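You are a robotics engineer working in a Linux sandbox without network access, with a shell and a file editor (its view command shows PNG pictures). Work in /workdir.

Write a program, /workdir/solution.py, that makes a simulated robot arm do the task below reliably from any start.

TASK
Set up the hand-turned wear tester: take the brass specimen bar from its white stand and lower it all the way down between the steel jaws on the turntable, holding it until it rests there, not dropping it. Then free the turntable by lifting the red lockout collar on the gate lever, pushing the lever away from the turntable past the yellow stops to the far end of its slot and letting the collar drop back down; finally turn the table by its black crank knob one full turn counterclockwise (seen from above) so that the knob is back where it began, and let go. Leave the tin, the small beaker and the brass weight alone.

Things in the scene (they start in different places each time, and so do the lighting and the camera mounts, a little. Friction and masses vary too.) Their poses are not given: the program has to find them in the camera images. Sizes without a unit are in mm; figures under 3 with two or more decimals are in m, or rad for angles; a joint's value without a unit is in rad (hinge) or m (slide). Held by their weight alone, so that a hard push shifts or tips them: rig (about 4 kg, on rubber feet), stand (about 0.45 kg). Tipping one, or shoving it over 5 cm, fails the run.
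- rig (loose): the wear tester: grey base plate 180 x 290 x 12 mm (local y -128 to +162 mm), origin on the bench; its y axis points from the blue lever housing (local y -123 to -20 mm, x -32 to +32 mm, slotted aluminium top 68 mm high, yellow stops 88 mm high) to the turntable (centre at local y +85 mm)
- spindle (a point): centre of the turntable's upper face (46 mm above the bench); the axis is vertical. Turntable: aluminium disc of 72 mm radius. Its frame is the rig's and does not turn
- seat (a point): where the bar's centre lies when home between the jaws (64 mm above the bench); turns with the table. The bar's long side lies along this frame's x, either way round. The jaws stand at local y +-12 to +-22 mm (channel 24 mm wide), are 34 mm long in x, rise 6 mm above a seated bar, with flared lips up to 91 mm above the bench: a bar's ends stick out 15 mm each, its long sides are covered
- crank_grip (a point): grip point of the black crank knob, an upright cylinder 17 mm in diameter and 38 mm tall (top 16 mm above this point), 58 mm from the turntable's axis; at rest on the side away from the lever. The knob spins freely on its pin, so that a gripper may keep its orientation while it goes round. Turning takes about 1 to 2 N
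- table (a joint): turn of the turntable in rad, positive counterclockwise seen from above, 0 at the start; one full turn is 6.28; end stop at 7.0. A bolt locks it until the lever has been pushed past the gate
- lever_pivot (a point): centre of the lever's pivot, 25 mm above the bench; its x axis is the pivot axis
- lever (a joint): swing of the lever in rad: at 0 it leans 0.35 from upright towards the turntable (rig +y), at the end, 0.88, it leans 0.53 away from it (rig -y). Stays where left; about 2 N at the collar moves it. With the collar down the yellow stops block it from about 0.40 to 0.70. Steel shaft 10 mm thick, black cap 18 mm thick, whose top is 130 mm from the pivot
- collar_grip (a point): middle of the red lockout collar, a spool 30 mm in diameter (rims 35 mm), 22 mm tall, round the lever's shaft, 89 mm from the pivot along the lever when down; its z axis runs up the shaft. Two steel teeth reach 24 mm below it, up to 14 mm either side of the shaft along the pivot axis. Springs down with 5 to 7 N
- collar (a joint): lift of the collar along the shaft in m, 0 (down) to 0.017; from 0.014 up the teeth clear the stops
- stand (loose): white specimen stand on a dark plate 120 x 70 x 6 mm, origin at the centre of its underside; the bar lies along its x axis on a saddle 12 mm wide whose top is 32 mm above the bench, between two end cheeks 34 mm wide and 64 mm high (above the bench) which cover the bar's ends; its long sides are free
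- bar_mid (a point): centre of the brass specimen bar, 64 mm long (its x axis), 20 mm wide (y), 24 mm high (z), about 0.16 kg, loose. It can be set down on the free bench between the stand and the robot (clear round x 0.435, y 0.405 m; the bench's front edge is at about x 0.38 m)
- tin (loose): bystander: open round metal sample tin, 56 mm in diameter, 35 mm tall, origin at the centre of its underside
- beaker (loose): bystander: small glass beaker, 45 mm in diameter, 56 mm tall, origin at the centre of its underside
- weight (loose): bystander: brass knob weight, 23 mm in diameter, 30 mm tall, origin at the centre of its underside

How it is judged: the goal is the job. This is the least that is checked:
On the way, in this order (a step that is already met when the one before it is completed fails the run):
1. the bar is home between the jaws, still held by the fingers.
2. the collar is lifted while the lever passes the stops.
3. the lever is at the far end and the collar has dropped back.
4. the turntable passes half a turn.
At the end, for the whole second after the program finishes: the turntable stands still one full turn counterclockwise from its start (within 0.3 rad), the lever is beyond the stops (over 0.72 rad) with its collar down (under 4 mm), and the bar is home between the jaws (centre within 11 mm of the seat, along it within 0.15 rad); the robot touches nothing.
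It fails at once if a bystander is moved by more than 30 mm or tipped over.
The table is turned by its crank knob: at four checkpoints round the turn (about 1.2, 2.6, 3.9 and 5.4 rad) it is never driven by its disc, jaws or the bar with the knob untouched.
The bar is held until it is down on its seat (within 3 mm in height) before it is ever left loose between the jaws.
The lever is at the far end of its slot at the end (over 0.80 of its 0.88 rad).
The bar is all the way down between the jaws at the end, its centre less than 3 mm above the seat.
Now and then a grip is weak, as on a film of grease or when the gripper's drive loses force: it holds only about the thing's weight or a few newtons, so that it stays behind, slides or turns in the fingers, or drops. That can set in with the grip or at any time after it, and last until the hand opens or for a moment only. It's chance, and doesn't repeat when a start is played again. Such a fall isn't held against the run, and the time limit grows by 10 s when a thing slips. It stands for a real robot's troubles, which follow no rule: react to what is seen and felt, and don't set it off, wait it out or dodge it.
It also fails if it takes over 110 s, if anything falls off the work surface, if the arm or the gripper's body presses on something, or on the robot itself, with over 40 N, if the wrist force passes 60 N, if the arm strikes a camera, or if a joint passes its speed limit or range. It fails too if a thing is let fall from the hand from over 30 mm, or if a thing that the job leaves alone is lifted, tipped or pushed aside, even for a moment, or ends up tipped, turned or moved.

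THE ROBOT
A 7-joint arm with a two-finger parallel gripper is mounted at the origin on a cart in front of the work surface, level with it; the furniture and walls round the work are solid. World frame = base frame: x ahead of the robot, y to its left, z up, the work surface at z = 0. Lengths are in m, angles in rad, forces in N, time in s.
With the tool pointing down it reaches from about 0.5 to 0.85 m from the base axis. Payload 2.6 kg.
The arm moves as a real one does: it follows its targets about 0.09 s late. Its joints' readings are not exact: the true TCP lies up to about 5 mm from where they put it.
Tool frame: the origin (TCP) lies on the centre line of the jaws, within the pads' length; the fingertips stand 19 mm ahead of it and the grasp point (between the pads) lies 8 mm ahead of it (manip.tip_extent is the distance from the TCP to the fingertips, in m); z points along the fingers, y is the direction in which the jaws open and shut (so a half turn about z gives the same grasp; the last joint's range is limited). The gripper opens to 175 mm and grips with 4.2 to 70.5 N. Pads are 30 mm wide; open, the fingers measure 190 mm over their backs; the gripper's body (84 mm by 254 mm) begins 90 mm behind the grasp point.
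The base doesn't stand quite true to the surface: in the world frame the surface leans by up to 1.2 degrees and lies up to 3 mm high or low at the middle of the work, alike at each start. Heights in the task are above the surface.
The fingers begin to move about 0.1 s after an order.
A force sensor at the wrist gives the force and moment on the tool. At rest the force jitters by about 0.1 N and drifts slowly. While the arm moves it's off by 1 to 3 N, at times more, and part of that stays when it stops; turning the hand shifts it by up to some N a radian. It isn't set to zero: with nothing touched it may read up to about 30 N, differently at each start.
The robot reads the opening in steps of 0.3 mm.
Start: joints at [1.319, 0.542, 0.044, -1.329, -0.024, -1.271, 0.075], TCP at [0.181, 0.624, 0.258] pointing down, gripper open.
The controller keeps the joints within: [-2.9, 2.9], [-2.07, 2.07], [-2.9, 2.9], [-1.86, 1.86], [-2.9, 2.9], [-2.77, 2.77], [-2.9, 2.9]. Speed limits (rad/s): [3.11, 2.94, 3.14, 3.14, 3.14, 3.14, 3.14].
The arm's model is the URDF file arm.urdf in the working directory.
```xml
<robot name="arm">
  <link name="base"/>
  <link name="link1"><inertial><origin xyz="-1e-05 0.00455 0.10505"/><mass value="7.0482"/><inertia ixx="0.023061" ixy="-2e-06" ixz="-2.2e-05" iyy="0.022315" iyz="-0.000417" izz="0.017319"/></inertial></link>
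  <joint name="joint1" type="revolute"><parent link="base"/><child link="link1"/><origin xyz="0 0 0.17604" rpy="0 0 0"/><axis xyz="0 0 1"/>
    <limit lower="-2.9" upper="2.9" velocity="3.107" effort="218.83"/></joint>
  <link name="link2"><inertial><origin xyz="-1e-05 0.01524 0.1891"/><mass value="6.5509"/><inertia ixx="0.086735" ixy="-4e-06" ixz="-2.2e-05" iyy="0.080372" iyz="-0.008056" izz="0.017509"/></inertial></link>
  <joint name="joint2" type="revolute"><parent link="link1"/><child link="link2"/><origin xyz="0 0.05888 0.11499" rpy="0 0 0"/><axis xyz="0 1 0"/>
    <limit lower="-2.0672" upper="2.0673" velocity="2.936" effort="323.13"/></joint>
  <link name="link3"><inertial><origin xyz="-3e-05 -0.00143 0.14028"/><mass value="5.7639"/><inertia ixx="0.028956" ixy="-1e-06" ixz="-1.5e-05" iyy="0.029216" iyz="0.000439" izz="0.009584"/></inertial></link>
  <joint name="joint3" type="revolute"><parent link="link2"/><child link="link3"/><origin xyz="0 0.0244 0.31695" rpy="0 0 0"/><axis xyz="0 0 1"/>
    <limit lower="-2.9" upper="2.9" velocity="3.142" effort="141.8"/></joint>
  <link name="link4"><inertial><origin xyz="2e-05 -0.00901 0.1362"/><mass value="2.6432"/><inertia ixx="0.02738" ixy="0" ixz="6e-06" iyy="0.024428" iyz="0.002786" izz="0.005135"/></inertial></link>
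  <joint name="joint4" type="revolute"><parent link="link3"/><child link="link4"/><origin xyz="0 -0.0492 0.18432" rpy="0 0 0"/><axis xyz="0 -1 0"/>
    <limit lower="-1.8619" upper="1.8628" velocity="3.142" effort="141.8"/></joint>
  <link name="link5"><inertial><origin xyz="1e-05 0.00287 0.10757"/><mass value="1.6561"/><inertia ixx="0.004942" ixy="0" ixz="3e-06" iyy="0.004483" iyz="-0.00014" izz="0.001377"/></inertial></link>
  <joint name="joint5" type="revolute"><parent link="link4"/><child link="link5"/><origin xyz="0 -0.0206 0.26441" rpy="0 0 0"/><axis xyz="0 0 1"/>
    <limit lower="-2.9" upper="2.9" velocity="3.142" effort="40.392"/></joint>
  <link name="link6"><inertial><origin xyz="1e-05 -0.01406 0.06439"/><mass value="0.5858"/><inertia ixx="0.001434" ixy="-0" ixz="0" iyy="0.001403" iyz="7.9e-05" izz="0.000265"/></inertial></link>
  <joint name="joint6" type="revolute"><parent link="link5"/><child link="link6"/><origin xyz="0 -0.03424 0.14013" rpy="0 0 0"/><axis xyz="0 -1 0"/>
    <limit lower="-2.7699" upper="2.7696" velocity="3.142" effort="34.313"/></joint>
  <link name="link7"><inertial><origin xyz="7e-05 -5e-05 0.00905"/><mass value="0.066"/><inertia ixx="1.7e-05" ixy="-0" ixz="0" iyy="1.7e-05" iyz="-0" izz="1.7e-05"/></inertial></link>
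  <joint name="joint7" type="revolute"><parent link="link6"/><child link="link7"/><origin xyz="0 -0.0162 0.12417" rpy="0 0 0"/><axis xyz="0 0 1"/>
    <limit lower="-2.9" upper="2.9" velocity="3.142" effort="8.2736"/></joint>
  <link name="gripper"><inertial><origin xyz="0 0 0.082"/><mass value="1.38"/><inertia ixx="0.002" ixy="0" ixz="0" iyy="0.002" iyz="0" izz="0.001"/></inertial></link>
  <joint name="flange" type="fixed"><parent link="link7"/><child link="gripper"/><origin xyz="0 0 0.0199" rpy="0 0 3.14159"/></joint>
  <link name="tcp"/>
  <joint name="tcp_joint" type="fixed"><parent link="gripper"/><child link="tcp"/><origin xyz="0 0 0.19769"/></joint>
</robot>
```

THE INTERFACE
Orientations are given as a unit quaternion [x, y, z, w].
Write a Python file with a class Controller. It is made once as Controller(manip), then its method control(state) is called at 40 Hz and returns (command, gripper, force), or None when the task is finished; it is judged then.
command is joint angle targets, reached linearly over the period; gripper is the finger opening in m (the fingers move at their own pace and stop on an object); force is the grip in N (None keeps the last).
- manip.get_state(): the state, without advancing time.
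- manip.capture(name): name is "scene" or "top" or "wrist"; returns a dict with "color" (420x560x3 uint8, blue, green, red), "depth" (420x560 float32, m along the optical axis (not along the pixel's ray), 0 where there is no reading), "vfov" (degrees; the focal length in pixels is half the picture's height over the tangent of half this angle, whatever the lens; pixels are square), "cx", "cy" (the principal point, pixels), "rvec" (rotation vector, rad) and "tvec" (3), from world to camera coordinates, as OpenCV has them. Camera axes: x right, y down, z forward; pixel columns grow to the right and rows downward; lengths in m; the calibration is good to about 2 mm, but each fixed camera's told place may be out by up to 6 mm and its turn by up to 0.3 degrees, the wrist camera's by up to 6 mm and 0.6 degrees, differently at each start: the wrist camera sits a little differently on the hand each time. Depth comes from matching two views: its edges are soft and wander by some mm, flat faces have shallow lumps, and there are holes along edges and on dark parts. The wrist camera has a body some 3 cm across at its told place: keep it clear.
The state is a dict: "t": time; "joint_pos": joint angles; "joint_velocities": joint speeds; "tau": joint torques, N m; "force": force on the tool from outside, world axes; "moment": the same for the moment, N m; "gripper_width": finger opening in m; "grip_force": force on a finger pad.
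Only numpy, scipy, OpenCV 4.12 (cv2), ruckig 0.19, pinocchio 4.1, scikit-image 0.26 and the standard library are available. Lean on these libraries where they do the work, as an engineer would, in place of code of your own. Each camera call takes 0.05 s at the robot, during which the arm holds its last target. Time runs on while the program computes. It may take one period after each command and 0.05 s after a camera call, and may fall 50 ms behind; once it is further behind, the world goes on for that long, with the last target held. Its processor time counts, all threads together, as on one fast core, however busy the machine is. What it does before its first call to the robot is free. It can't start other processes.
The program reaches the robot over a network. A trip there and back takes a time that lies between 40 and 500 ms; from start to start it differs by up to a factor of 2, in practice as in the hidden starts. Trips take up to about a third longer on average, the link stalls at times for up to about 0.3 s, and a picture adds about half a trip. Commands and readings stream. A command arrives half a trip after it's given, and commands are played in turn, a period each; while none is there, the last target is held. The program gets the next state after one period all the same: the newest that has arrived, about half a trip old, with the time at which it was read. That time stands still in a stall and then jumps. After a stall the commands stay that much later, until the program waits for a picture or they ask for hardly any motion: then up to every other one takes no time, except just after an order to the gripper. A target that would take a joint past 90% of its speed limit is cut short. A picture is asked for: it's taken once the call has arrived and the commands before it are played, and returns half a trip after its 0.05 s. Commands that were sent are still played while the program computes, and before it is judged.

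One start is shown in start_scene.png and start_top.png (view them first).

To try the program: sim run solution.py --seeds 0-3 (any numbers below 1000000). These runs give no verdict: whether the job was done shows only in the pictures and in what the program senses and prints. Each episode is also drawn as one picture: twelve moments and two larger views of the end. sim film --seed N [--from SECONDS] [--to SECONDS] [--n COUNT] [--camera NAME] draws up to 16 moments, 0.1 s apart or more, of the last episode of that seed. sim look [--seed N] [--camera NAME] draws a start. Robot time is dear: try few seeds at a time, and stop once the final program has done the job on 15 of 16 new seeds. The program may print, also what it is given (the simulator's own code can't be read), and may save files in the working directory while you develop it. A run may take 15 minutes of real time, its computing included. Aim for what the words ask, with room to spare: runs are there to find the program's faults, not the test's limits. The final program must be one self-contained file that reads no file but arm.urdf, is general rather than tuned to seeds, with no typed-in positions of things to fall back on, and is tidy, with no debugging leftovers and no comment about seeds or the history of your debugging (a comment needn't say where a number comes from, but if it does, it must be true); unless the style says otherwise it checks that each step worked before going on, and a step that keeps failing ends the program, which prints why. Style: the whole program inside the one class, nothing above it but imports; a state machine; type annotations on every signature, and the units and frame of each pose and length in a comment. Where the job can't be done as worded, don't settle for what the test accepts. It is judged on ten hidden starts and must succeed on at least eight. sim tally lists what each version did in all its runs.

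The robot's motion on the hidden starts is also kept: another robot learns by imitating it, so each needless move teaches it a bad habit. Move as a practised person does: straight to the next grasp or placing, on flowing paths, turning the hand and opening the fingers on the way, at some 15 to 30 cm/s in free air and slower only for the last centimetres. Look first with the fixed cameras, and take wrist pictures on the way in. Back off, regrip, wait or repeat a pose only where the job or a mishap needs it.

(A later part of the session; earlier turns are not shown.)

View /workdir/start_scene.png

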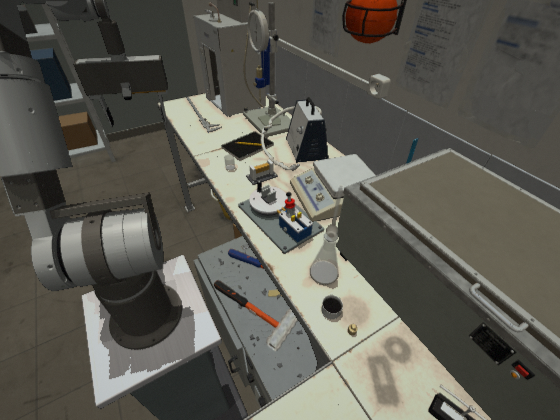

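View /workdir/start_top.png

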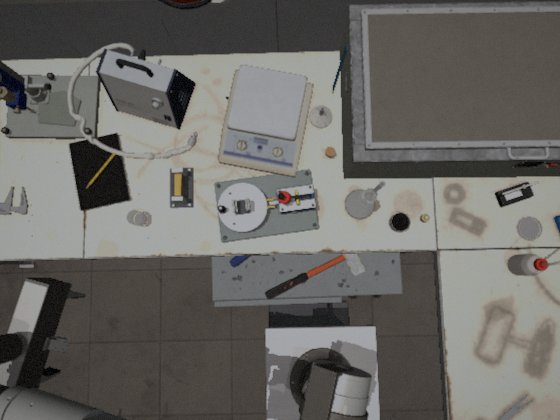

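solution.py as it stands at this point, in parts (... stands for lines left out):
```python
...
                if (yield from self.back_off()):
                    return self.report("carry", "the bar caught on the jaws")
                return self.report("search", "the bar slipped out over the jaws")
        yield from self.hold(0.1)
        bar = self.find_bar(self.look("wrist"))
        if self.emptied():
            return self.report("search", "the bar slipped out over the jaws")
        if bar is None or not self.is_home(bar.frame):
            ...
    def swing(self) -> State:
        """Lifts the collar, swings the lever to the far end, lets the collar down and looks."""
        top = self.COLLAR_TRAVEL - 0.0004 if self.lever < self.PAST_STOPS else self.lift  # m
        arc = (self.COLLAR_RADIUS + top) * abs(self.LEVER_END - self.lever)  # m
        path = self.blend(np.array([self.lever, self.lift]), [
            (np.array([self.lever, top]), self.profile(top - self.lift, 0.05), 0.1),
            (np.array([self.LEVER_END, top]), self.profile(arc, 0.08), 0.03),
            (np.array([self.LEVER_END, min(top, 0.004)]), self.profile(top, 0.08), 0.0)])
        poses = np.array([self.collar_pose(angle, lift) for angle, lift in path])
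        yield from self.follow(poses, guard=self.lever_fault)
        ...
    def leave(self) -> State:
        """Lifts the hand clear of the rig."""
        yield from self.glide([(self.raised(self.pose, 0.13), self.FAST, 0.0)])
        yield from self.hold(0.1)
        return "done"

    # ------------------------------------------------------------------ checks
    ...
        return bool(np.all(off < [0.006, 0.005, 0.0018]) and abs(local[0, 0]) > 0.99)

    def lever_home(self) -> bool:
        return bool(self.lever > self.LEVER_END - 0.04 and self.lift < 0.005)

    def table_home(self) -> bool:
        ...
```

```bash
cd /workdir; python - <<'E'
s=open('solution.py').read()
def R(a,b):
    global s
    assert s.count(a)==1,(a,s.count(a)); s=s.replace(a,b)
R('''        arc = (self.COLLAR_RADIUS + top) * abs(self.LEVER_END - self.lever)''','''        end = self.LEVER_END + 0.006  # rad, allowing for the give in the arm and the pads
        arc = (self.COLLAR_RADIUS + top) * abs(end - self.lever)''')
R("np.array([self.LEVER_END, top])","np.array([end, top])")
R("np.array([self.LEVER_END, min","np.array([end, min")
R("self.LEVER_END - 0.04 and","self.LEVER_END - 0.045 and")
R('''        yield from self.hold(0.1)
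        return "done"''','''        yield from self.hold(0.1)
        print(f"bar seated, lever at {self.lever:.2f} rad, table at {self.table:.2f} rad")
        return "done"''')
open('solution.py','w').write(s)
E
awk 'length>120{print FILENAME": "FNR": "length}' solution.py; cat solution.py | sed -n 1,420p
```

```bash
cd /workdir; sed -n 420,900p solution.py
```

```text
solution.py: 610: 123
solution.py: 684: 124
solution.py: 685: 128
solution.py: 965: 122
from collections import Counter
from itertools import product
from types import SimpleNamespace
from typing import Any, Callable, Generator, Optional

import cv2
import numpy as np
import pinocchio as pin
from ruckig import InputParameter, Ruckig, Trajectory
from scipy import ndimage
from scipy.optimize import least_squares
from scipy.spatial import KDTree
from scipy.spatial.transform import Rotation
from skimage.measure import find_contours


class Controller:
    """Loads the bar into the wear tester, frees the turntable and cranks it once round.

    A state machine: each state is a generator that yields one command per period and
    returns the name of the next state.

        survey -> sight -> grasp -> set_down -> sight -> grasp -> carry -> insert
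               -> sight_collar -> grip_collar -> swing -> grip_knob -> crank -> leave

    The stand covers the bar's ends and the jaws cover its sides, so the bar is set down on
    the bench once and taken again by its ends. A lost bar leads to the state search,
    a lost knob to find_knob; a lost collar is gripped again where it is seen.

    Units: m, rad, N, s. Frames:
      world  the robot's base frame; used wherever no other frame is named.
      tool   as in the task. The grasp frame is the same, moved to the grasp point.
      rig    as in the task, but with its origin on the bench under the turntable's axis.
      bar    origin at the centre, x along the 64 mm side, z along the 24 mm side.
    A "frame" is a 4 x 4 transform. A "pose" of the hand is [x, y, z, yaw, lean, swivel]:
    the grasp point (m, world), the heading of tool x (rad, world), the hand's lean from
    upright towards that heading (rad) and the angle of joint 3 (rad).
    A "height" is in m above the bench.
    """

    Command = tuple[np.ndarray, float, float]  # joint targets (rad), opening (m), grip (N)
    Action = Generator[Command, None, Any]
    State = Generator[Command, None, str]

    PERIOD = 0.025  # s
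    MAX_VISITS = 8  # per state
    TIME_LIMIT = 100.0  # s

    # Hand (m, tool frame).
    GRASP_AHEAD = 0.008
    PAD_HALF = 0.015
    PAD_ROOT = -0.042  # z of the step from finger to pad
    PAD_THICKNESS = 0.0028
    FINGER_THICKNESS = 0.011
    HOUSING_FACE = 0.0253  # x of the gripper's face that the wrist camera sees
    BODY_HALF = (0.042, 0.127)  # x, y
    BODY_BEHIND = 0.090  # from the grasp point

    # Bar (m, bar frame) and the free bench named in the task (m, world x and y).
    BAR_HALF = np.array([0.032, 0.010, 0.012])
    FREE_SPOT = np.array([0.435, 0.405])

    # Rig (m, rig frame).
    DISC_RADIUS = 0.072
    DISC_TOP = 0.046
    PLATE_CENTRE = np.array([0.0, -0.068])
    PLATE_HALF = np.array([0.090, 0.145])
    SEAT = np.array([0.0, 0.0, 0.064])
    LIP_TOP = 0.091
    PIVOT = np.array([0.0, -0.145, 0.025])
    COLLAR_RADIUS = 0.089  # from the pivot, collar down
    COLLAR_TRAVEL = 0.017
    CRANK_RADIUS = 0.058
    KNOB_GRIP = 0.074
    LEVER_LEAN = 0.35  # rad from upright towards the turntable at lever angle 0
    PAST_STOPS = 0.75  # rad, lever angle from which the collar need not be lifted
    LEVER_END = 0.88  # rad

    FAST, NEAR, GENTLE = 0.28, 0.12, 0.026  # m/s: in free air, near things, touching down
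    TURN_RATE = 2.0  # rad/s
    ACCELERATION = 0.9  # m/s^2
    YIELD_RATE = 1.5e-4  # m/s per N at which the hand gives way while cranking
    BAR_FORCE, COLLAR_FORCE, KNOB_FORCE = 16.0, 15.0, 5.5  # N, grips
    SIDE_OPENING, END_OPENING, COLLAR_OPENING, KNOB_OPENING = 0.042, 0.082, 0.056, 0.038  # m
    ROLL_LEAN = 0.6  # rad either side of upright, to roll a bar that lies on its wide side

    def __init__(self, manip: Any) -> None:
        self.manip = manip
        self.model = pin.buildModelFromUrdf("arm.urdf")
        self.data = self.model.createData()
        self.tcp = self.model.getFrameId("tcp")
        self.tips = manip.tip_extent - self.GRASP_AHEAD  # m, grasp point to fingertips

        self.state: dict[str, Any] = {}
        self.joints = np.zeros(7)  # rad, last targets
        self.pose = np.zeros(6)  # pose last commanded
        self.home = np.zeros(6)  # pose at the start
        self.opening = 0.175  # m, last order
        self.grip = self.BAR_FORCE  # N, last order
        self.holding = False
        self.narrowest = 0.0  # m, opening below which the thing held is gone
        self.force_zero = np.zeros(3)  # N, world: reading at the last picture with an empty hand
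        self.swivel = 0.0  # rad, joint 3 while working

        self.camera_mount = np.eye(4)  # frame of the told wrist camera in the grasp frame
        self.camera_fix = np.eye(4)  # frame of the true wrist camera in the told one
        self.bench = np.zeros(3)  # plane z = a x + b y + c (m, world)
        self.white = np.full(3, 200.0)  # the bench's colour
        self.clutter = np.zeros((0, 3))  # m, world: points of everything on the bench
        self.rig = np.eye(4)  # frame of the rig, world
        self.bar = np.eye(4)  # frame of the bar, world
        self.bar_in_hand = np.eye(4)  # frame of the bar in the grasp frame
        self.surely_upright = True  # the bar cannot be lying on its wide side
        self.plan = SimpleNamespace()  # the grip chosen for the bar
        self.sight_pose = np.zeros(6)  # pose from which to look at the bar next
        self.sight_opening = 0.0  # m, for that look
        self.pivot = np.zeros(3)  # m, world
        self.lever = 0.0  # rad
        self.lift = 0.0  # m, collar along the shaft
        self.table = 0.0  # rad

        self.visits: Counter[str] = Counter()
        self.trouble = ""
        self.machine = self.run()

    def control(self, state: dict[str, Any]) -> Optional[Command]:
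        self.state = state
        return next(self.machine, None)

    # ------------------------------------------------------------------ state machine

    def run(self) -> Action:
        states = {step.__name__: step for step in (
            self.survey, self.sight, self.search, self.grasp, self.set_down, self.carry, self.insert,
            self.sight_collar, self.grip_collar, self.swing, self.grip_knob, self.find_knob, self.crank, self.leave)}
        name = "survey"
        while name in states:
            self.visits[name] += 1
            if self.visits[name] > self.MAX_VISITS:
                name = self.report("failed", f"{name} keeps failing ({self.trouble})")
            elif self.state["t"] > self.TIME_LIMIT:
                name = self.report("failed", f"out of time before {name} ({self.trouble})")
            else:
                name = yield from states[name]()
        print(f"{name} at {self.state['t']:.1f} s")

    def report(self, following: str, trouble: str) -> str:
        """Prints what went wrong and passes on the name of the state that deals with it."""
        self.trouble = trouble
        print(f"{self.state['t']:.1f} s: {trouble} -> {following}")
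        return following

    def survey(self) -> State:
        """Finds the rig and the bar from above and calibrates the wrist camera."""
        self.joints = np.array(self.state["joint_pos"])
        hand = self.hand_frame(self.joints)
        self.pose = self.home = np.r_[hand[:3, 3], self.heading(hand), 0.0, self.joints[2]]
        yield self.command()
        view = self.look("top")
        if not self.find_rig(view):
            return self.report("survey", "the rig is not to be seen")
        bar = self.find_bar(view)
        if bar is None:
            return self.report("survey", "the bar is not to be seen")
        near = np.linalg.norm(view.points[..., :2] - self.rig[:2, 3], axis=-1) < 0.38
        self.clutter = view.points[near & (view.height > 0.009)]
        self.calibrate_camera()
        self.choose_swivel()
        self.aim_at(bar.frame)
        return "sight"

    def sight(self) -> State:
        """Goes to just above the bar, looks at it and chooses a grip."""
        yield from self.glide([(self.sight_pose, self.FAST, 0.0)], self.sight_opening)
        view = self.look("wrist")
        bar = self.find_bar(view)
        if bar is None:
            return self.report("search", "the bar is not under the hand")
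        if self.visits["sight"] == 1:
            shift = bar.frame[:3, 3] - self.bar[:3, 3]  # m, world: the top camera's error
            shift[2] = self.bench_z(self.rig[:2, 3]) - self.rig[2, 3]
            self.rig[:3, 3] += shift
            self.clutter += shift
        if not self.choose_grip(view, bar):
            return self.report("search", "there is no room for the fingers at the bar")
        return "grasp"

    def search(self) -> State:
        """Finds a lost bar: first under the hand, then from above with the arm drawn back."""
        self.surely_upright = self.holding = False
        above = self.raised(self.pose, 0.13)
        above[4] = 0.0
        legs = [(self.raised(self.pose, 0.11), self.FAST, 0.02), (above, self.FAST, 0.0)]
        yield from self.glide(legs, self.END_OPENING, 0.3)
        yield from self.await_opening(self.END_OPENING - 0.003)
        view = self.look("wrist")
        bar = self.find_bar(view)
        under_hand = bar is not None and np.linalg.norm(bar.frame[:2, 3] - self.pose[:2]) < 0.06
        if under_hand and self.choose_grip(view, bar):
            return "grasp"
        if bar is None:
            yield from self.glide([(self.raised(self.pose, 0.17), self.FAST, 0.03), (self.home, self.FAST, 0.0)])
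            bar = self.find_bar(self.look("top"))
        if bar is None:
            return self.report("search", "the bar is nowhere to be seen")
        self.aim_at(bar.frame)
        return "sight"

    def grasp(self) -> State:
        """Closes the fingers on the bar with the chosen grip."""
        goal = self.plan.pose
        legs = [(goal, self.NEAR, 0.0)]
        aside = np.linalg.norm((goal - self.pose)[:2]) + 0.05 * np.abs(goal - self.pose)[3:5].sum()  # m
        if aside > 0.015:
            legs.insert(0, (self.raised(self.backed(goal, 0.05), self.height(self.pose)), self.FAST, 0.005))
        elif self.pose[2] > goal[2] + 0.05:
            legs.insert(0, (self.backed(goal, 0.02), self.FAST, 0.012))
        if not (yield from self.glide(legs, self.plan.opening, guard=self.bumped)):
            return self.report("search", "the fingers met something on the way to the bar")
        self.bar_in_hand = np.linalg.inv(self.frame(goal)) @ self.bar
        if not (yield from self.close(self.BAR_FORCE, *self.plan.widths)):
            yield from self.release(self.plan.opening)
            self.sight_pose, self.sight_opening = self.pose, self.opening
            return self.report("sight", "the grip on the bar is not firm")
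        self.surely_upright = self.plan.ready
        if not self.plan.ready:
            return "set_down"
        return "insert" if self.is_home(self.bar) else "carry"

    def set_down(self) -> State:
        """Stands the bar on the free bench."""
        goal = self.choose_set_down()
        rise = self.height(goal) + self.clear_height(goal)  # height of the grasp point on the way
        legs = [(self.raised(self.pose, rise), self.FAST, 0.012), (self.raised(goal, rise), self.FAST, 0.035),
                (goal, None, 0.0)]
        arrived = yield from self.glide(legs, guard=self.carry_fault)
        if not self.landed(arrived, goal, 0.02):
            if (yield from self.back_off()):
                return self.report("set_down", "the bar met something on the way to the bench")
            return self.report("search", "the bar slipped out on the way to the bench")
        yield from self.release(self.END_OPENING)
        self.bar = self.frame(self.pose) @ self.bar_in_hand
        self.sight_pose, self.sight_opening = self.shifted(self.pose, 0.025), self.END_OPENING
        self.sight_pose[3:5] = self.hand_yaw(self.heading(self.bar) + np.pi / 2), 0.0
        return "sight"

    def carry(self) -> State:
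        """Carries the bar over the jaws and looks at them and at how it sits in the fingers."""
        hover = self.shifted(self.seat_pose(), self.LIP_TOP + 0.015 + self.BAR_HALF[2] - self.SEAT[2])
        in_the_open = np.linalg.norm(self.pose[:2] - self.FREE_SPOT) < 0.03
        legs = [(self.raised(self.pose, self.height(hover)), self.FAST, 0.07 if in_the_open else 0.01),
                (hover, self.FAST, 0.0)]
        arrived = yield from self.glide(legs, guard=self.emptied)
        view = self.look("wrist") if arrived else None
        if self.emptied() or view is None:
            return self.report("search", "the bar slipped out on the way to the jaws")
        if not self.fit_rig(view):
            return self.report("carry", "the turntable is not to be seen")
        bar = self.find_bar(view)
        if bar is None:
            return self.report("set_down", "the bar is not to be seen in the fingers")
        self.bar_in_hand = np.linalg.inv(view.hand) @ bar.frame
        if abs(self.roll_in_hand()) > 0.45:
            return self.report("set_down", "the bar has turned in the fingers")
        return "insert"

    def insert(self) -> State:
        """Lowers the bar onto its seat and lets go once it is seen there."""
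        goal = self.seat_pose()
        if self.pose[2] > goal[2] + 0.01:
            legs = [(self.raised(goal, self.height(self.pose) - 0.006), self.NEAR, 0.006),
                    (self.shifted(goal, -0.0004), None, 0.0)]
            arrived = yield from self.glide(legs, guard=self.carry_fault)
            if not self.landed(arrived, goal, 0.004):
                if (yield from self.back_off()):
                    return self.report("carry", "the bar caught on the jaws")
                return self.report("search", "the bar slipped out over the jaws")
        yield from self.hold(0.1)
        bar = self.find_bar(self.look("wrist"))
        if self.emptied():
            return self.report("search", "the bar slipped out over the jaws")
        if bar is None or not self.is_home(bar.frame):
            return self.report("carry", "the bar did not go all the way down")
        yield from self.release(self.END_OPENING)
        return "sight_collar"

    def sight_collar(self) -> State:
        """Leans the hand in towards the collar and looks at it."""
        untouched = self.visits["grip_collar"] == 0
        if untouched:
            self.pivot = self.apply(self.rig, self.PIVOT)
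        standoff = self.backed(self.collar_pose(self.lever, self.lift), 0.035)
        legs = [(self.raised(self.pose, 0.105), self.FAST, 0.03), (standoff, self.FAST, 0.0)]
        yield from self.glide(legs, self.COLLAR_OPENING, 0.5)
        if not self.fit_collar(self.look("wrist"), untouched):
            return self.report("sight_collar", "the collar is not to be seen")
        return "grip_knob" if self.lever_home() else "grip_collar"

    def grip_collar(self) -> State:
        """Closes the fingers on the collar's rims."""
        goal = self.collar_pose(self.lever, self.lift)
        if not (yield from self.glide([(goal, self.NEAR, 0.0)], guard=self.bumped)):
            return self.report("sight_collar", "the fingers met something on the way to the collar")
        if not (yield from self.close(self.COLLAR_FORCE + 1.5 * self.visits["swing"], 0.028, 0.038)):
            yield from self.release(self.COLLAR_OPENING)
            seen = self.fit_collar(self.look("wrist"), False)
            return self.report("grip_collar" if seen else "sight_collar", "the grip on the collar is not firm")
        return "swing"

    def swing(self) -> State:
        """Lifts the collar, swings the lever to the far end, lets the collar down and looks."""
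        top = self.COLLAR_TRAVEL - 0.0004 if self.lever < self.PAST_STOPS else self.lift  # m
        end = self.LEVER_END + 0.006  # rad, allowing for the give in the arm and the pads
        arc = (self.COLLAR_RADIUS + top) * abs(end - self.lever)  # m
        path = self.blend(np.array([self.lever, self.lift]), [
            (np.array([self.lever, top]), self.profile(top - self.lift, 0.05), 0.1),
            (np.array([end, top]), self.profile(arc, 0.08), 0.03),
            (np.array([end, min(top, 0.004)]), self.profile(top, 0.08), 0.0)])
        poses = np.array([self.collar_pose(angle, lift) for angle, lift in path])
        yield from self.follow(poses, guard=self.lever_fault)
        self.lever, self.lift = self.LEVER_END - self.pose[4], 0.0
        yield from self.release(self.COLLAR_OPENING)
        view = self.look("wrist")
        self.follow_rig(view)
        if not self.fit_collar(view, False):
            return self.report("sight_collar", "the collar is not between the fingers")
        if not self.lever_home():
            return self.report("grip_collar", f"the lever stopped at {self.lever:.2f} rad")
        return "grip_knob"

    def grip_knob(self) -> State:
        """Looks at the crank knob on the way in and grips it, fingers along the way it goes."""
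        hover = self.shifted(self.knob_approach(), 0.04)
        over_table = np.linalg.norm(self.pose[:2] - self.rig[:2, 3]) < 0.1
        legs = [(self.raised(self.pose, self.height(hover) + 0.005), self.FAST, 0.003 if over_table else 0.02),
                (hover, self.FAST, 0.0)]
        yield from self.glide(legs, self.KNOB_OPENING, 0.6)
        view = self.look("wrist")
        if not (self.fit_rig(view) and self.fit_knob(view)):
            return self.report("find_knob", "the knob is not under the hand")
        if self.table_home():
            return "leave"
        goal = self.knob_approach()
        legs = [(goal, self.NEAR, 0.0)]
        if np.linalg.norm((goal - self.pose)[:2]) > 0.005 or abs(goal[3] - self.pose[3]) > 0.15:
            legs.insert(0, (self.shifted(goal, 0.04), self.FAST, 0.002))
        if not (yield from self.glide(legs, guard=self.bumped)):
            return self.report("grip_knob", "the fingers met something on the way to the knob")
        if not (yield from self.close(self.KNOB_FORCE, 0.0135, 0.020)):
            yield from self.release(self.KNOB_OPENING)
            return self.report("grip_knob", "the grip on the knob is not firm")
        return "crank"

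    def find_knob(self) -> State:
        """Finds a lost knob from where the wrist camera has the whole turntable in view."""
        overview = np.r_[self.apply(self.rig, np.array([0.0, -0.07, 0.14])), self.heading(self.rig) + np.pi / 2,
                         0.0, self.swivel]
        yield from self.glide([(self.raised(self.pose, 0.13), self.FAST, 0.015), (overview, self.FAST, 0.0)])
        view = self.look("wrist")
        if not (self.fit_rig(view) and self.fit_knob(view)):
            return self.report("find_knob", "the knob is not to be seen")
        return "leave" if self.table_home() else "grip_knob"

    def crank(self) -> State:
        """Takes the knob round to one full turn, lets go and looks where it stands."""
        rest = 2 * np.pi - self.table  # rad
        angles = self.table + rest * self.profile(abs(rest) * self.CRANK_RADIUS, self.NEAR, 0.4)
        poses = np.array([self.knob_pose(angle, self.pose[3]) for angle in angles])
        played = yield from self.follow(poses, guard=self.crank_fault, give_way=True)
        self.table = angles[min(played, len(angles) - 1)]
        yield from self.release(self.KNOB_OPENING - 0.006)  # narrow, to stay clear of the jaws
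        if not self.fit_knob(self.look("wrist")):
            return self.report("find_knob", "the knob is not between the fingers")
        if not self.table_home():
            return self.report("grip_knob", f"the table stopped at {self.table:.2f} rad")
        return "leave"

    def leave(self) -> State:
        """Lifts the hand clear of the rig."""
        yield from self.glide([(self.raised(self.pose, 0.13), self.FAST, 0.0)])
        yield from self.hold(0.1)
        print(f"bar seated, lever at {self.lever:.2f} rad, table at {self.table:.2f} rad")
        return "done"

    # ------------------------------------------------------------------ checks

    def felt(self) -> np.ndarray:
        """Force on the hand (N, world)."""
        return self.state["force"] - self.force_zero

    def bumped(self) -> bool:
        return bool(np.linalg.norm(self.felt()) > 10.0)

    def emptied(self) -> bool:
        return bool(self.state["gripper_width"] < self.narrowest)

    def firm(self) -> bool:
        return bool(self.state["grip_force"] > 0.7 * self.grip)

    def slack(self) -> bool:
        """Whether the pads press on nothing: the first sign of a lost bar."""
        return self.emptied() or bool(self.state["grip_force"] < 0.5)

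    def carry_fault(self) -> bool:
        return self.slack() or self.bumped()

    def landed(self, arrived: bool, goal: np.ndarray, tolerance: float) -> bool:
        """Whether the bar is still held and reached a pose, or touched down within a tolerance (m) of it."""
        return not self.slack() and (arrived or bool(np.linalg.norm((self.pose - goal)[:3]) < tolerance))

    def lever_fault(self) -> bool:
        """Whether the collar is lost or the lever is blocked."""
        onwards = self.shaft(self.LEVER_END - self.pose[4] + np.pi / 2)  # unit vector, world
        blocked = -self.felt() @ onwards > 10.0 or np.linalg.norm(self.felt()) > 22.0
        return self.emptied() or not self.firm() or bool(blocked)

    def crank_fault(self) -> bool:
        return self.emptied() or bool(np.linalg.norm(self.felt()) > 20.0)

    def is_home(self, bar: np.ndarray) -> bool:
```

```text
    def is_home(self, bar: np.ndarray) -> bool:
        """Whether a bar (frame, world) rests on its seat."""
        local = np.linalg.inv(self.rig) @ bar
        off = np.abs(local[:3, 3] - self.SEAT)  # m, rig
        return bool(np.all(off < [0.006, 0.005, 0.0018]) and abs(local[0, 0]) > 0.99)

    def lever_home(self) -> bool:
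        return bool(self.lever > self.LEVER_END - 0.045 and self.lift < 0.005)

    def table_home(self) -> bool:
        return bool(abs(self.table - 2 * np.pi) < 0.1)

    # ------------------------------------------------------------------ where to put the hand

    def aim_at(self, bar: np.ndarray) -> None:
        """Sets how to look at a bar (frame, world): ready for its ends if it is on the bench, else its sides."""
        self.bar = bar
        ends = self.height(bar[:3, 3]) < 0.02
        yaw = self.hand_yaw(self.heading(bar) + ends * np.pi / 2)
        self.sight_pose = self.raised(np.r_[bar[:3, 3] + [0.0, 0.0, 0.06], yaw, 0.0, self.swivel], 0.11)
        self.sight_opening = self.END_OPENING if ends else self.SIDE_OPENING

    def choose_swivel(self) -> None:
        """Swings the elbow out until the arm can reach in to the lever's far end and the crank's near side."""
        inwards = np.arctan2(self.rig[1, 3], self.rig[0, 3]) + np.pi / 2 - self.heading(self.rig)  # rad, table angle
        self.pivot = self.apply(self.rig, self.PIVOT)
        for swivel in np.arange(-1.1, -1.85, -0.1):
            self.swivel = swivel
            if all(self.reachable(pose, 0.055) for pose in (
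                    self.collar_pose(self.LEVER_END, 0.0), self.knob_pose(inwards, np.pi / 2))):
                break

    def choose_grip(self, view: SimpleNamespace, bar: SimpleNamespace) -> bool:
        """Takes the most useful grip on the bar for which the hand has room."""
        self.bar = bar.frame
        centre, along, normal = bar.frame[:3, 3], bar.frame[:3, 0], bar.normal  # world
        obstacles = view.points[view.solid & ~view.fingers & ~bar.pixels]
        obstacles = obstacles[np.linalg.norm(obstacles - centre, axis=1) < 0.1]
        thickness, breadth = 2 * self.BAR_HALF[[2, 1] if bar.upright else [1, 2]]  # m, as it lies
        level = abs(along[2]) < 0.15
        # An option: by the ends?, lean off the upper face (rad), shift along the bar (m),
        # fingertips above its underside (m), opening (m).
        options = []
        end_openings = np.array([self.END_OPENING, 0.073]) + max(0.060 - bar.length, 0.0)  # wider if partly hidden
        if level and not bar.upright:
            options += product([True], [self.ROLL_LEAN, -self.ROLL_LEAN], [0.0], [0.003], end_openings)
        if level:
            options += product([True], [0.0], [0.0], [0.004, 0.009], end_openings)
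        options += product([False], [0.0], [0.0, 0.008, -0.008, 0.016, -0.016], [0.004, 0.009, 0.013],
                           [self.SIDE_OPENING, breadth + 0.009])
        for ends, lean, shift, above, opening in options:
            yaw = self.hand_yaw(self.heading(bar.frame) + ends * np.pi / 2)
            tilt = np.arctan2(normal[:2] @ [np.cos(yaw), np.sin(yaw)], normal[2])  # rad
            depth = (thickness / 2 - above - self.PAD_HALF * abs(np.sin(lean))) / np.cos(lean)  # m, tips past centre
            pose = self.backed(np.r_[centre + shift * along, yaw, tilt + lean, self.swivel], self.tips - depth)
            width = 2 * self.BAR_HALF[0] if ends else breadth
            if self.has_room(pose, obstacles, width, opening) and self.reachable(pose, 0.02):
                if self.bar[:3, 2] @ self.frame(pose)[:3, 2] > 0:  # the bar's z is to point back up the fingers
                    self.bar = self.bar @ np.diag([1.0, -1.0, -1.0, 1.0])
                self.plan = SimpleNamespace(pose=pose, opening=opening, ends=ends, ready=ends and bar.upright,
                                            rolls=lean != 0.0, widths=(0.0605, 0.068) if ends else (0.017, 0.028))
                return True
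        return False

    def has_room(self, pose: np.ndarray, obstacles: np.ndarray, width: float, opening: float) -> bool:
        """Whether the hand can come down to a pose and close from opening to width (m) among points (m, world)."""
        inverse = np.linalg.inv(self.frame(pose))
        x, y, z = self.apply(inverse, obstacles).T
        fingers = ((np.abs(x) < self.PAD_HALF + 0.002) & (z < self.tips + 0.001) & (np.abs(y) > width / 2 + 0.001)
                   & (np.abs(y) < opening / 2 + self.FINGER_THICKNESS + 0.002))
        x, y, z = self.apply(inverse, self.clutter).T
        body = ((np.abs(x) < self.BODY_HALF[0] + 0.003) & (np.abs(y) < self.BODY_HALF[1] + 0.003)
                & (z < 0.003 - self.BODY_BEHIND))
        return fingers.sum() < 12 and body.sum() < 3

    def roll_in_hand(self) -> float:
        """The hand's lean (rad) at which the held bar would lie level; on its proper face if held by its ends."""
        along, up = self.bar_in_hand[:3, 0], self.bar_in_hand[:3, 2]
        return float(-np.arctan2(up[0], -up[2]) if self.plan.ends else -np.arctan(along[2] / along[0]))

    def pose_placing(self, centre: np.ndarray, yaw: float, lean: float) -> np.ndarray:
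        """The pose, with this yaw and lean (rad), that brings the held bar's centre to a point (m, world)."""
        pose = np.r_[centre, yaw, lean, self.swivel]
        pose[:3] -= self.frame(pose)[:3, :3] @ self.bar_in_hand[:3, 3]
        return pose

    def seat_pose(self) -> np.ndarray:
        """The pose that has the held bar home between the jaws."""
        return self.pose_placing(self.apply(self.rig, self.SEAT), self.heading(self.rig) + np.pi / 2,
                                 self.roll_in_hand())

    def choose_set_down(self) -> np.ndarray:
        """The pose that has the held bar on the free bench, with room round it for the fingers to turn.

        The bar is laid as it will lie in the jaws. One that is being rolled over is let go past its balance.
        """
        spots = self.FREE_SPOT + list(product([0.0, -0.007, -0.014], np.linspace(-0.028, 0.028, 9)))  # m, world
        room = KDTree(self.clutter[:, :2]).query(spots)[0]  # m
        spots = spots[np.argsort(np.linalg.norm(spots - self.FREE_SPOT, axis=1) + 4 * np.maximum(0.06 - room, 0.0))]
        level = (self.roll_in_hand() + np.pi / 4) % (np.pi / 2) - np.pi / 4  # rad, lean that has a face level
        rolled = np.clip(self.roll_in_hand(), -self.ROLL_LEAN, self.ROLL_LEAN)  # rad
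        options = product([0.0, 0.4, -0.4, 0.8, -0.8], spots) if self.plan.rolls else []
        for turn, spot in options:
            pose = self.pose_on_bench(spot, turn, rolled)
            if self.has_room(pose, self.clutter, 0.0, self.END_OPENING) and self.reachable(pose, 0.02):
                return pose
        return self.pose_on_bench(spots[0], 0.0, level)

    def pose_on_bench(self, spot: np.ndarray, turn: float, lean: float) -> np.ndarray:
        """The pose, with a lean (rad), that rests the held bar at a spot (m, world), turned (rad) from the rig's x."""
        yaw = self.hand_yaw(self.heading(self.rig) + self.plan.ends * np.pi / 2 + turn)
        pose = self.pose_placing(np.r_[spot, self.bench_z(spot)], yaw, lean)
        return self.shifted(pose, np.abs((self.frame(pose) @ self.bar_in_hand)[2, :3]) @ self.BAR_HALF)

    def clear_height(self, goal: np.ndarray) -> float:
        """The height (m) at which the bar's underside clears everything on the straight way to a pose."""
        way = (goal - self.pose)[:2]
        offsets = self.clutter[:, :2] - self.pose[:2]
        foot = np.clip(offsets @ way / (way @ way + 1e-9), 0.0, 1.0)[:, None] * way
        under = self.clutter[np.linalg.norm(offsets - foot, axis=1) < 0.055]
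        return float(np.max(under[:, 2] - self.bench_z(under[:, :2]), initial=0.01)) + 0.02

    def shaft(self, angle: float) -> np.ndarray:
        """Unit vector (world) up the lever's shaft at a lever angle (rad)."""
        lean = self.LEVER_LEAN - angle
        return self.rig[:3, :3] @ [0.0, np.sin(lean), np.cos(lean)]

    def collar_pose(self, angle: float, lift: float) -> np.ndarray:
        """The pose that holds the collar at a lever angle (rad) and lift (m).

        The hand turns with the lever and ends upright, so that it never leans over the far end.
        """
        collar = self.pivot + (self.COLLAR_RADIUS + lift) * self.shaft(angle)
        pose = np.r_[collar, self.heading(self.rig) + np.pi / 2, self.LEVER_END - angle, self.swivel]
        return self.backed(pose, -0.004)

    def knob_pose(self, angle: float, yaw: float) -> np.ndarray:
        """The pose, with this yaw (rad), that holds the knob at a table angle (rad)."""
        knob = [-self.CRANK_RADIUS * np.sin(angle), self.CRANK_RADIUS * np.cos(angle), self.KNOB_GRIP]
        return np.r_[self.apply(self.rig, np.array(knob)), yaw, 0.0, self.swivel]

    def knob_approach(self) -> np.ndarray:
        """The pose that takes the knob where it stands, with neither finger between it and the jaws."""
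        return self.knob_pose(self.table, self.hand_yaw(self.heading(self.rig) + np.pi / 2 + self.table))

    # ------------------------------------------------------------------ what is seen

    def look(self, camera: str) -> SimpleNamespace:
        """Takes a picture and turns it into points (m, world) and heights, one per pixel."""
        picture = self.manip.capture(camera)
        self.state = self.manip.get_state()
        if not self.holding:
            self.force_zero = np.array(self.state["force"])
        view = SimpleNamespace(picture=picture, frame=self.told_frame(picture), close=camera == "wrist")
        holes = picture["depth"] == 0
        nearest = ndimage.distance_transform_edt(holes, return_distances=False, return_indices=True)
        depth = picture["depth"][tuple(nearest)]
        if not view.close:
            depth = cv2.GaussianBlur(depth, (0, 0), 1.0)
        view.solid = cv2.morphologyEx(depth, cv2.MORPH_GRADIENT, np.ones((3, 3))) < 0.015 * depth
        view.fingers = np.zeros(depth.shape, bool)
        if view.close:
            view.hand = view.frame @ np.linalg.inv(self.camera_mount)
            view.frame = view.frame @ self.camera_fix
        rays = self.rays(picture, *np.indices(depth.shape))
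        view.points = self.apply(view.frame, rays * depth[..., None])
        if view.close:
            x, y, z = np.moveaxis(self.apply(np.linalg.inv(view.hand), view.points), -1, 0)
            outside = np.abs(y) - self.state["gripper_width"] / 2
            view.fingers = (z < -0.07) | ((z < self.tips + 0.002) & (np.abs(x) < self.PAD_HALF + 0.004)
                                          & (outside > -0.001) & (outside < self.FINGER_THICKNESS + 0.008))
        self.fit_bench(view)
        return view

    def told_frame(self, picture: dict[str, Any]) -> np.ndarray:
        """The camera's frame (world) as the robot tells it."""
        return np.linalg.inv(self.transform(Rotation.from_rotvec(picture["rvec"]), picture["tvec"]))

    def rays(self, picture: dict[str, Any], rows: np.ndarray, columns: np.ndarray) -> np.ndarray:
        """The pixels' rays in the camera's frame, at unit depth."""
        focal = picture["depth"].shape[0] / 2 / np.tan(np.radians(picture["vfov"]) / 2)  # pixels
        return np.stack([(columns - picture["cx"]) / focal, (rows - picture["cy"]) / focal,
                         np.ones(rows.shape)], axis=-1)

    def calibrate_camera(self) -> None:
        """Finds how the wrist camera really sits, from its view of the open fingers."""
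        picture = self.manip.capture("wrist")
        self.camera_mount = np.linalg.inv(self.hand_frame(self.joints)) @ self.told_frame(picture)
        mount = self.transform(Rotation.identity(), [0.0, 0.0, self.GRASP_AHEAD]) @ self.camera_mount
        depth = picture["depth"]
        points = self.apply(mount, (self.rays(picture, *np.indices(depth.shape)) * depth[..., None])[depth > 0])  # m, tool
        half = self.state["gripper_width"] / 2
        housing = points[points[:, 2] < -0.11][::40]
        fingers = points[(points[:, 2] > -0.075) & (points[:, 2] < 0.005)]
        fit = np.zeros(6)  # shift (m) and rotation vector (rad), tool frame
        fit[0] = self.HOUSING_FACE - np.median(housing[:, 0])
        sides = fingers[np.abs(fingers[:, 0] + fit[0]) < 0.010, 1]
        fit[1] = -(np.median(sides[sides > 0]) + np.median(sides[sides < 0])) / 2

        def correction(guess: np.ndarray) -> np.ndarray:
            return self.transform(Rotation.from_rotvec(guess[3:]), guess[:3])

        def misfit(guess: np.ndarray, inner: np.ndarray, front: np.ndarray) -> np.ndarray:
            frame = correction(guess)
            _, y, z = self.apply(frame, inner).T
            recess = self.PAD_THICKNESS / (1 + np.exp((z - self.PAD_ROOT) / 0.0008))
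            return np.r_[np.abs(y) - half - recess, self.apply(frame, front)[:, 0] - self.PAD_HALF,
                         self.apply(frame, housing)[:, 0] - self.HOUSING_FACE]

        for _ in range(3):
            x, y, z = self.apply(correction(fit), fingers).T
            outside = np.abs(y) - half
            inner = fingers[(np.abs(x) < 0.011) & (np.abs(outside - 0.0015) < 0.004)][::2]
            front = fingers[(np.abs(outside - 0.006) < 0.002) & (np.abs(x - self.PAD_HALF) < 0.004) & (z < -0.005)]
            fit = least_squares(misfit, fit, args=(inner, front), loss="soft_l1", f_scale=0.0005, x_scale=0.001).x
        self.camera_fix = np.linalg.inv(mount) @ correction(fit) @ mount

    def fit_bench(self, view: SimpleNamespace) -> None:
        """Fits the bench's plane to a view and gives the view its heights and its white-balanced colours."""
        points = view.points[::3, ::3].reshape(-1, 3)
        design = np.c_[points[:, :2], np.ones(len(points))]
        rise = points[:, 2] - design @ self.bench
        near = (np.abs(rise) < 0.015) & (np.linalg.norm(points[:, :2] - self.FREE_SPOT, axis=1) < 0.4)
        view.bench = self.bench
        if near.sum() > 300:
            on = near & (np.abs(rise - np.percentile(rise[near], 20)) < 0.004)
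            for band in (0.004, 0.003, 0.002, 0.002):  # m
                view.bench = np.linalg.lstsq(design[on], points[on, 2], rcond=None)[0]
                on = near & (np.abs(design @ view.bench - points[:, 2]) < band)
            self.white = np.median(view.picture["color"][::3, ::3].reshape(-1, 3)[on], axis=0)
        if view.close or not self.bench.any():
            self.bench = view.bench
        view.height = view.points[..., 2] - view.points[..., :2] @ view.bench[:2] - view.bench[2]
        view.colour = view.picture["color"] / self.white

    def red(self, view: SimpleNamespace) -> np.ndarray:
        """Mask of the red pixels at the heights where the collar can be."""
        blue, green, red = np.moveaxis(view.colour, -1, 0)
        return (red > 1.5 * np.maximum(green, blue)) & (red > 0.12) & (np.abs(view.height - 0.115) < 0.035)

    def find_rig(self, view: SimpleNamespace) -> bool:
        """Finds the rig as a red collar with a disc at the right distance and height."""
        labels, count = ndimage.label(self.red(view))
        level = view.points[np.abs(view.height - self.DISC_TOP) < 0.005][:, :2]
        distance = -self.PIVOT[1] - self.COLLAR_RADIUS * np.sin(self.LEVER_LEAN - 0.1)  # m, collar to axis
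        best = 0
        for label in range(1, count + 1):
            blob = view.points[labels == label][:, :2]
            if len(blob) < 20:
                continue
            collar = np.median(blob, axis=0)
            near = level[np.linalg.norm(level - collar, axis=1) < distance + self.DISC_RADIUS + 0.02]
            for yaw in np.radians(np.arange(-180, 180, 3)):
                centre = collar + distance * np.array([-np.sin(yaw), np.cos(yaw)])
                score = np.sum(np.linalg.norm(near - centre, axis=1) < self.DISC_RADIUS)
                if score > best:
                    best, self.rig = score, self.bench_frame(centre, yaw, view.bench)
        return best > 0 and self.fit_rig(view)

    def outline(self, view: SimpleNamespace, level: float, ceiling: float, heights: tuple[float, float]) -> np.ndarray:
        """Where the rays through the contour at a height cross two other heights (all m).

        Gives x and y (m, world) as 2 x n x 2. Steps to anything over the ceiling are left out.
        """
        near = np.linalg.norm(view.points[..., :2] - self.apply(self.rig, np.r_[self.PLATE_CENTRE, 0.0])[:2], axis=-1) < 0.2
        usable = near & (cv2.dilate(view.height, np.ones((5, 5))) < ceiling) & (cv2.erode(view.height, np.ones((5, 5))) > -0.01)
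        pixels = np.vstack([np.zeros((0, 2)), *find_contours(view.height, level, mask=usable)])
        rays = self.rays(view.picture, *pixels.T) @ view.frame[:3, :3].T
        eye = view.frame[:3, 3]
        eye_height = eye[2] - view.bench @ [eye[0], eye[1], 1.0]
        descent = rays[:, :2] @ view.bench[:2] - rays[:, 2]
        return np.array([eye[:2] + ((eye_height - height) / descent)[:, None] * rays[:, :2] for height in heights])

    def fit_rig(self, view: SimpleNamespace) -> bool:
        """Refines the rig's frame from the outlines of the disc and the base plate."""
        disc = self.outline(view, 0.029, 0.056, (self.DISC_TOP, self.DISC_TOP - 0.010))
        plate = self.outline(view, 0.006, 0.025, (0.012, 0.006))

        def misfit(guess: np.ndarray, use: np.ndarray) -> np.ndarray:
            """guess: axis x and y (m, world), yaw (rad), swelling of the disc and of the plate (m)."""
            cos, sin = np.cos(guess[2]), np.sin(guess[2])
            local = (plate - guess[:2]) @ [[cos, -sin], [sin, cos]] - self.PLATE_CENTRE
            rim = np.linalg.norm(disc - guess[:2], axis=-1).min(axis=0) - self.DISC_RADIUS - guess[3]
            return np.r_[rim, self.box_distance(local, self.PLATE_HALF).min(axis=0) - guess[4]][use]

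        fit = np.r_[self.rig[:2, 3], self.heading(self.rig), 0.0, 0.0]
        every = np.arange(disc.shape[1] + plate.shape[1])
        for band in (0.020, 0.008, 0.004):  # m
            use = every[np.abs(misfit(fit, every)) < band]
            if min(np.sum(use < disc.shape[1]), np.sum(use >= disc.shape[1])) < 60:
                return False
            fit = least_squares(misfit, fit, args=(use,), loss="cauchy", f_scale=band / 5, ftol=1e-4,
                                x_scale=[0.001, 0.001, 0.01, 0.001, 0.001]).x
        radius = np.linalg.norm(view.points[..., :2] - fit[:2], axis=-1)
        face = (radius > 0.036) & (radius < 0.066) & (np.abs(view.height - self.DISC_TOP) < 0.005)
        if face.sum() < 100 or np.abs(fit[3:]).max() > 0.005:
            return False
        self.rig = self.bench_frame(fit[:2], fit[2], view.bench)
        self.rig[2, 3] += np.median(view.height[face]) - self.DISC_TOP
        return True

    def follow_rig(self, view: SimpleNamespace) -> None:
        """Moves the rig's frame and the pivot if the view shows that the rig has been pushed."""
        before, pivot = self.rig, self.apply(self.rig, self.PIVOT)
        shift = self.apply(self.rig, self.PIVOT) - pivot if self.fit_rig(view) else np.zeros(3)  # m, world
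        if np.linalg.norm(shift) > 0.003:
            self.pivot = self.pivot + shift
        else:
            self.rig = before

    def find_bar(self, view: SimpleNamespace) -> Optional[SimpleNamespace]:
        """Finds the brass-coloured thing whose upper face has the bar's size."""
        blue, green, red = np.moveaxis(view.colour, -1, 0)
        brass = ((blue < 0.39 * (red + green)) & (green > 0.6 * red) & (green < 1.3 * red) & (red > 0.1)
                 & (view.height > 0.008) & (view.height < 0.2))
        labels, _ = ndimage.label(ndimage.binary_opening(brass, np.ones((2, 2))))
        best, found = 1.0, None
        for label in np.flatnonzero(np.bincount(labels.ravel()) > (300 if view.close else 50))[1:]:
            blob = labels == label
            points = view.points[blob]
            if not view.close:  # the depth is too coarse for a face: take the outline at the top's level
                eye, level = view.frame[:3, 3], np.percentile(points[:, 2], 80)
                points = eye + (points - eye) * ((level - eye[2]) / (points[:, 2:] - eye[2]))
            face = self.upper_face(points)
            if face is None:
                continue
            frame, length, width = face
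            error = np.hypot((length - 0.063) / 0.016, (width - 0.022) / 0.012)
            if error < best:
                normal = frame[:3, 2].copy()
                top = frame[2, 3] - view.bench @ [*frame[:2, 3], 1.0]  # height
                on_bench = top < 0.026 and normal[2] > 0.99
                upright = top > 0.022 if on_bench else self.surely_upright or width < 0.0202
                frame[:3, 3] -= normal * self.BAR_HALF[2 if upright else 1]
                if not upright:
                    frame = frame @ self.transform(Rotation.from_euler("x", np.pi / 2), np.zeros(3))
                best = error
                found = SimpleNamespace(frame=frame, normal=normal, upright=upright, length=length,
                                        pixels=ndimage.binary_dilation(blob, iterations=3))
        return found

    def upper_face(self, points: np.ndarray) -> Optional[tuple[np.ndarray, float, float]]:
        """Frame (world), length and width (m) of the largest upward face among points (m, world)."""
        sample = points[::len(points) // 400 + 1]
        a, b, c = sample[np.random.default_rng(0).integers(len(sample), size=(3, 120))]
        normals = np.cross(b - a, c - a)
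        normals /= np.linalg.norm(normals, axis=1, keepdims=True) + 1e-12
        band = 0.0015  # m
        votes = np.sum(np.abs(sample @ normals.T - np.sum(a * normals, axis=1)) < band, axis=0)
        votes *= np.abs(normals[:, 2]) > 0.65
        if votes.max() < 30:
            return None
        centre, normal = a[votes.argmax()], normals[votes.argmax()]
        for _ in range(3):
            face = points[np.abs((points - centre) @ normal) < band]
            centre = face.mean(axis=0)
            along, _, normal = np.linalg.svd(face - centre, full_matrices=False)[2]
        normal = normal * np.sign(normal[2])
        axes = np.c_[along, np.cross(normal, along), normal]
        low, high = np.percentile((face - centre) @ axes, [2, 98], axis=0)
        centre = centre + axes[:, :2] @ (low + high)[:2] / 2
        length, width, _ = (high - low) / 0.96
        return self.transform(Rotation.from_matrix(axes), centre), length, width

    def fit_collar(self, view: SimpleNamespace, down: bool) -> bool:
        """Reads the lever's angle and the collar's lift; a collar known to be down corrects the pivot."""
        near = np.linalg.norm(view.points - self.pivot, axis=-1) < 0.135
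        points = view.points[ndimage.binary_erosion(self.red(view) & near)]
        if len(points) < 150:
            return False
        points = (points[::len(points) // 500 + 1] - self.pivot) @ self.rig[:3, :3]  # m, rig axes, from the pivot

        def misfit(guess: np.ndarray) -> np.ndarray:
            """guess: offset along the pivot's axis (m), lever angle (rad), lift (m)."""
            up = self.shaft(guess[1]) @ self.rig[:3, :3]
            offsets = points - [guess[0], 0.0, 0.0] - (self.COLLAR_RADIUS + guess[2]) * up
            axial = offsets @ up
            section = np.c_[np.linalg.norm(offsets - axial[:, None] * up, axis=1), np.abs(axial)]
            return np.minimum(self.box_distance(section, np.array([0.015, 0.011])),
                              self.box_distance(section - [0.0, 0.0095], np.array([0.0175, 0.0015])))

        middle = np.median(points, axis=0)
        angle = self.LEVER_LEAN - np.arctan2(middle[1], middle[2]) + 0.07
        lift = np.percentile(np.linalg.norm(points, axis=1), 85) - self.COLLAR_RADIUS - 0.012
        fit = least_squares(misfit, [0.0, angle, lift], loss="soft_l1", f_scale=0.001, x_scale=[0.001, 0.01, 0.001])
        if np.median(np.abs(fit.fun)) > 0.002:
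            return False
        across, self.lever, self.lift = fit.x
        self.pivot = self.pivot + across * self.rig[:3, 0]
        if down:
            self.pivot += self.lift * self.shaft(self.lever)
            self.lift = 0.0
        return True

    def fit_knob(self, view: SimpleNamespace) -> bool:
        """Reads the table's angle from the knob's top, counting whole turns as the hand made them."""
        fingers = ndimage.binary_dilation(view.fingers, iterations=5)
        x, y, z = self.apply(np.linalg.inv(self.rig), view.points[~fingers & view.solid]).T
        top = (np.abs(np.hypot(x, y) - self.CRANK_RADIUS) < 0.012) & (np.abs(z - self.KNOB_GRIP - 0.016) < 0.004)
        if top.sum() < 60:
            return False
        angle = np.arctan2(-np.median(x[top]), np.median(y[top]))
        self.table += (angle - self.table + np.pi) % (2 * np.pi) - np.pi
        return True

    # ------------------------------------------------------------------ moving

    def command(self) -> Command:
        return self.joints, self.opening, self.grip

    def hold(self, duration: float) -> Action:
        """Keeps the targets for a time (s)."""
        for _ in range(round(duration / self.PERIOD)):
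            yield self.command()

    def close(self, grip: float, narrowest: float, widest: float) -> Action:
        """Grips with a force (N); true if the fingers stop firmly at an opening between the limits (m).

        The fingers are sent only a little past the thing, so that they do not snap shut if it slips out.
        """
        self.opening, self.grip, self.narrowest, self.holding = narrowest - 0.003, grip, narrowest, True
        touching = 0  # periods
        for _ in range(round(1.5 / self.PERIOD)):
            yield self.command()
            met = self.state["gripper_width"] < widest
            touching += met
            if self.emptied() or (met and self.firm()) or touching > 16:
                break
        return met and self.firm() and not self.emptied()

    def release(self, opening: float) -> Action:
        """Opens to a width (m) and waits until the fingers are seen to have let go."""
        self.opening, self.holding = opening, False
        yield from self.await_opening(min(opening - 0.002, max(self.state["gripper_width"], self.narrowest) + 0.005))

    def back_off(self) -> Action:
        """Lifts the hand off whatever it met; true if the bar is still in it."""
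        yield from self.glide([(self.shifted(self.pose, 0.02), self.NEAR, 0.0)])
        if not self.emptied():
            yield from self.hold(0.3)
        return not self.emptied()

    def await_opening(self, width: float) -> Action:
        """Waits until the fingers have opened to a width (m)."""
        for _ in range(round(1.5 / self.PERIOD)):
            yield self.command()
            if self.state["gripper_width"] > width:
                break

    def profile(self, length: float, speed: float, acceleration: float = ACCELERATION) -> np.ndarray:
        """Jerk-limited progress from 0 to 1, one value per period, over a length (m; m/s; m/s^2)."""
        move = InputParameter(1)
        move.current_position, move.target_position = [0.0], [max(length, 1e-4)]
        move.max_velocity, move.max_acceleration, move.max_jerk = [speed], [acceleration], [8 * acceleration]
        trajectory = Trajectory(1)
        Ruckig(1).calculate(move, trajectory)
        times = np.linspace(0.0, trajectory.duration, int(trajectory.duration / self.PERIOD) + 2)[1:]
        return np.array([trajectory.at_time(time)[0][0] for time in times]) / move.target_position[0]

    def landing(self, length: float) -> np.ndarray:
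        """Progress from 0 to 1, one value per period, for lowering the bar by a length (m).

        It is gentle from where the fingertips would meet the bar, had it just fallen out,
        so that the hand can stop in time although the news comes late.
        """
        left, speed, steps = length, 0.0, [0.0]  # m, m/s, m per period
        while left > 0.0:
            limit = np.clip((left - 0.021) / 0.2, self.GENTLE, self.FAST)
            speed = min(speed + self.ACCELERATION * self.PERIOD, limit)
            steps.append(speed * self.PERIOD)
            left -= steps[-1]
        progress = np.cumsum(np.convolve(steps[1:] or [1.0], np.ones(4)))
        return progress / progress[-1]

    def blend(self, start: np.ndarray, legs: list[tuple[np.ndarray, np.ndarray, float]]) -> np.ndarray:
        """Overlaps legs (goal, progress, share of the leg still to go when the next begins) into one path."""
        path = np.tile(start, (sum(len(leg[1]) for leg in legs), 1))
        begin = end = 0
        for goal, progress, share in legs:
            path[begin:begin + len(progress)] += np.outer(progress, goal - start)
            path[begin + len(progress):] += goal - start
```

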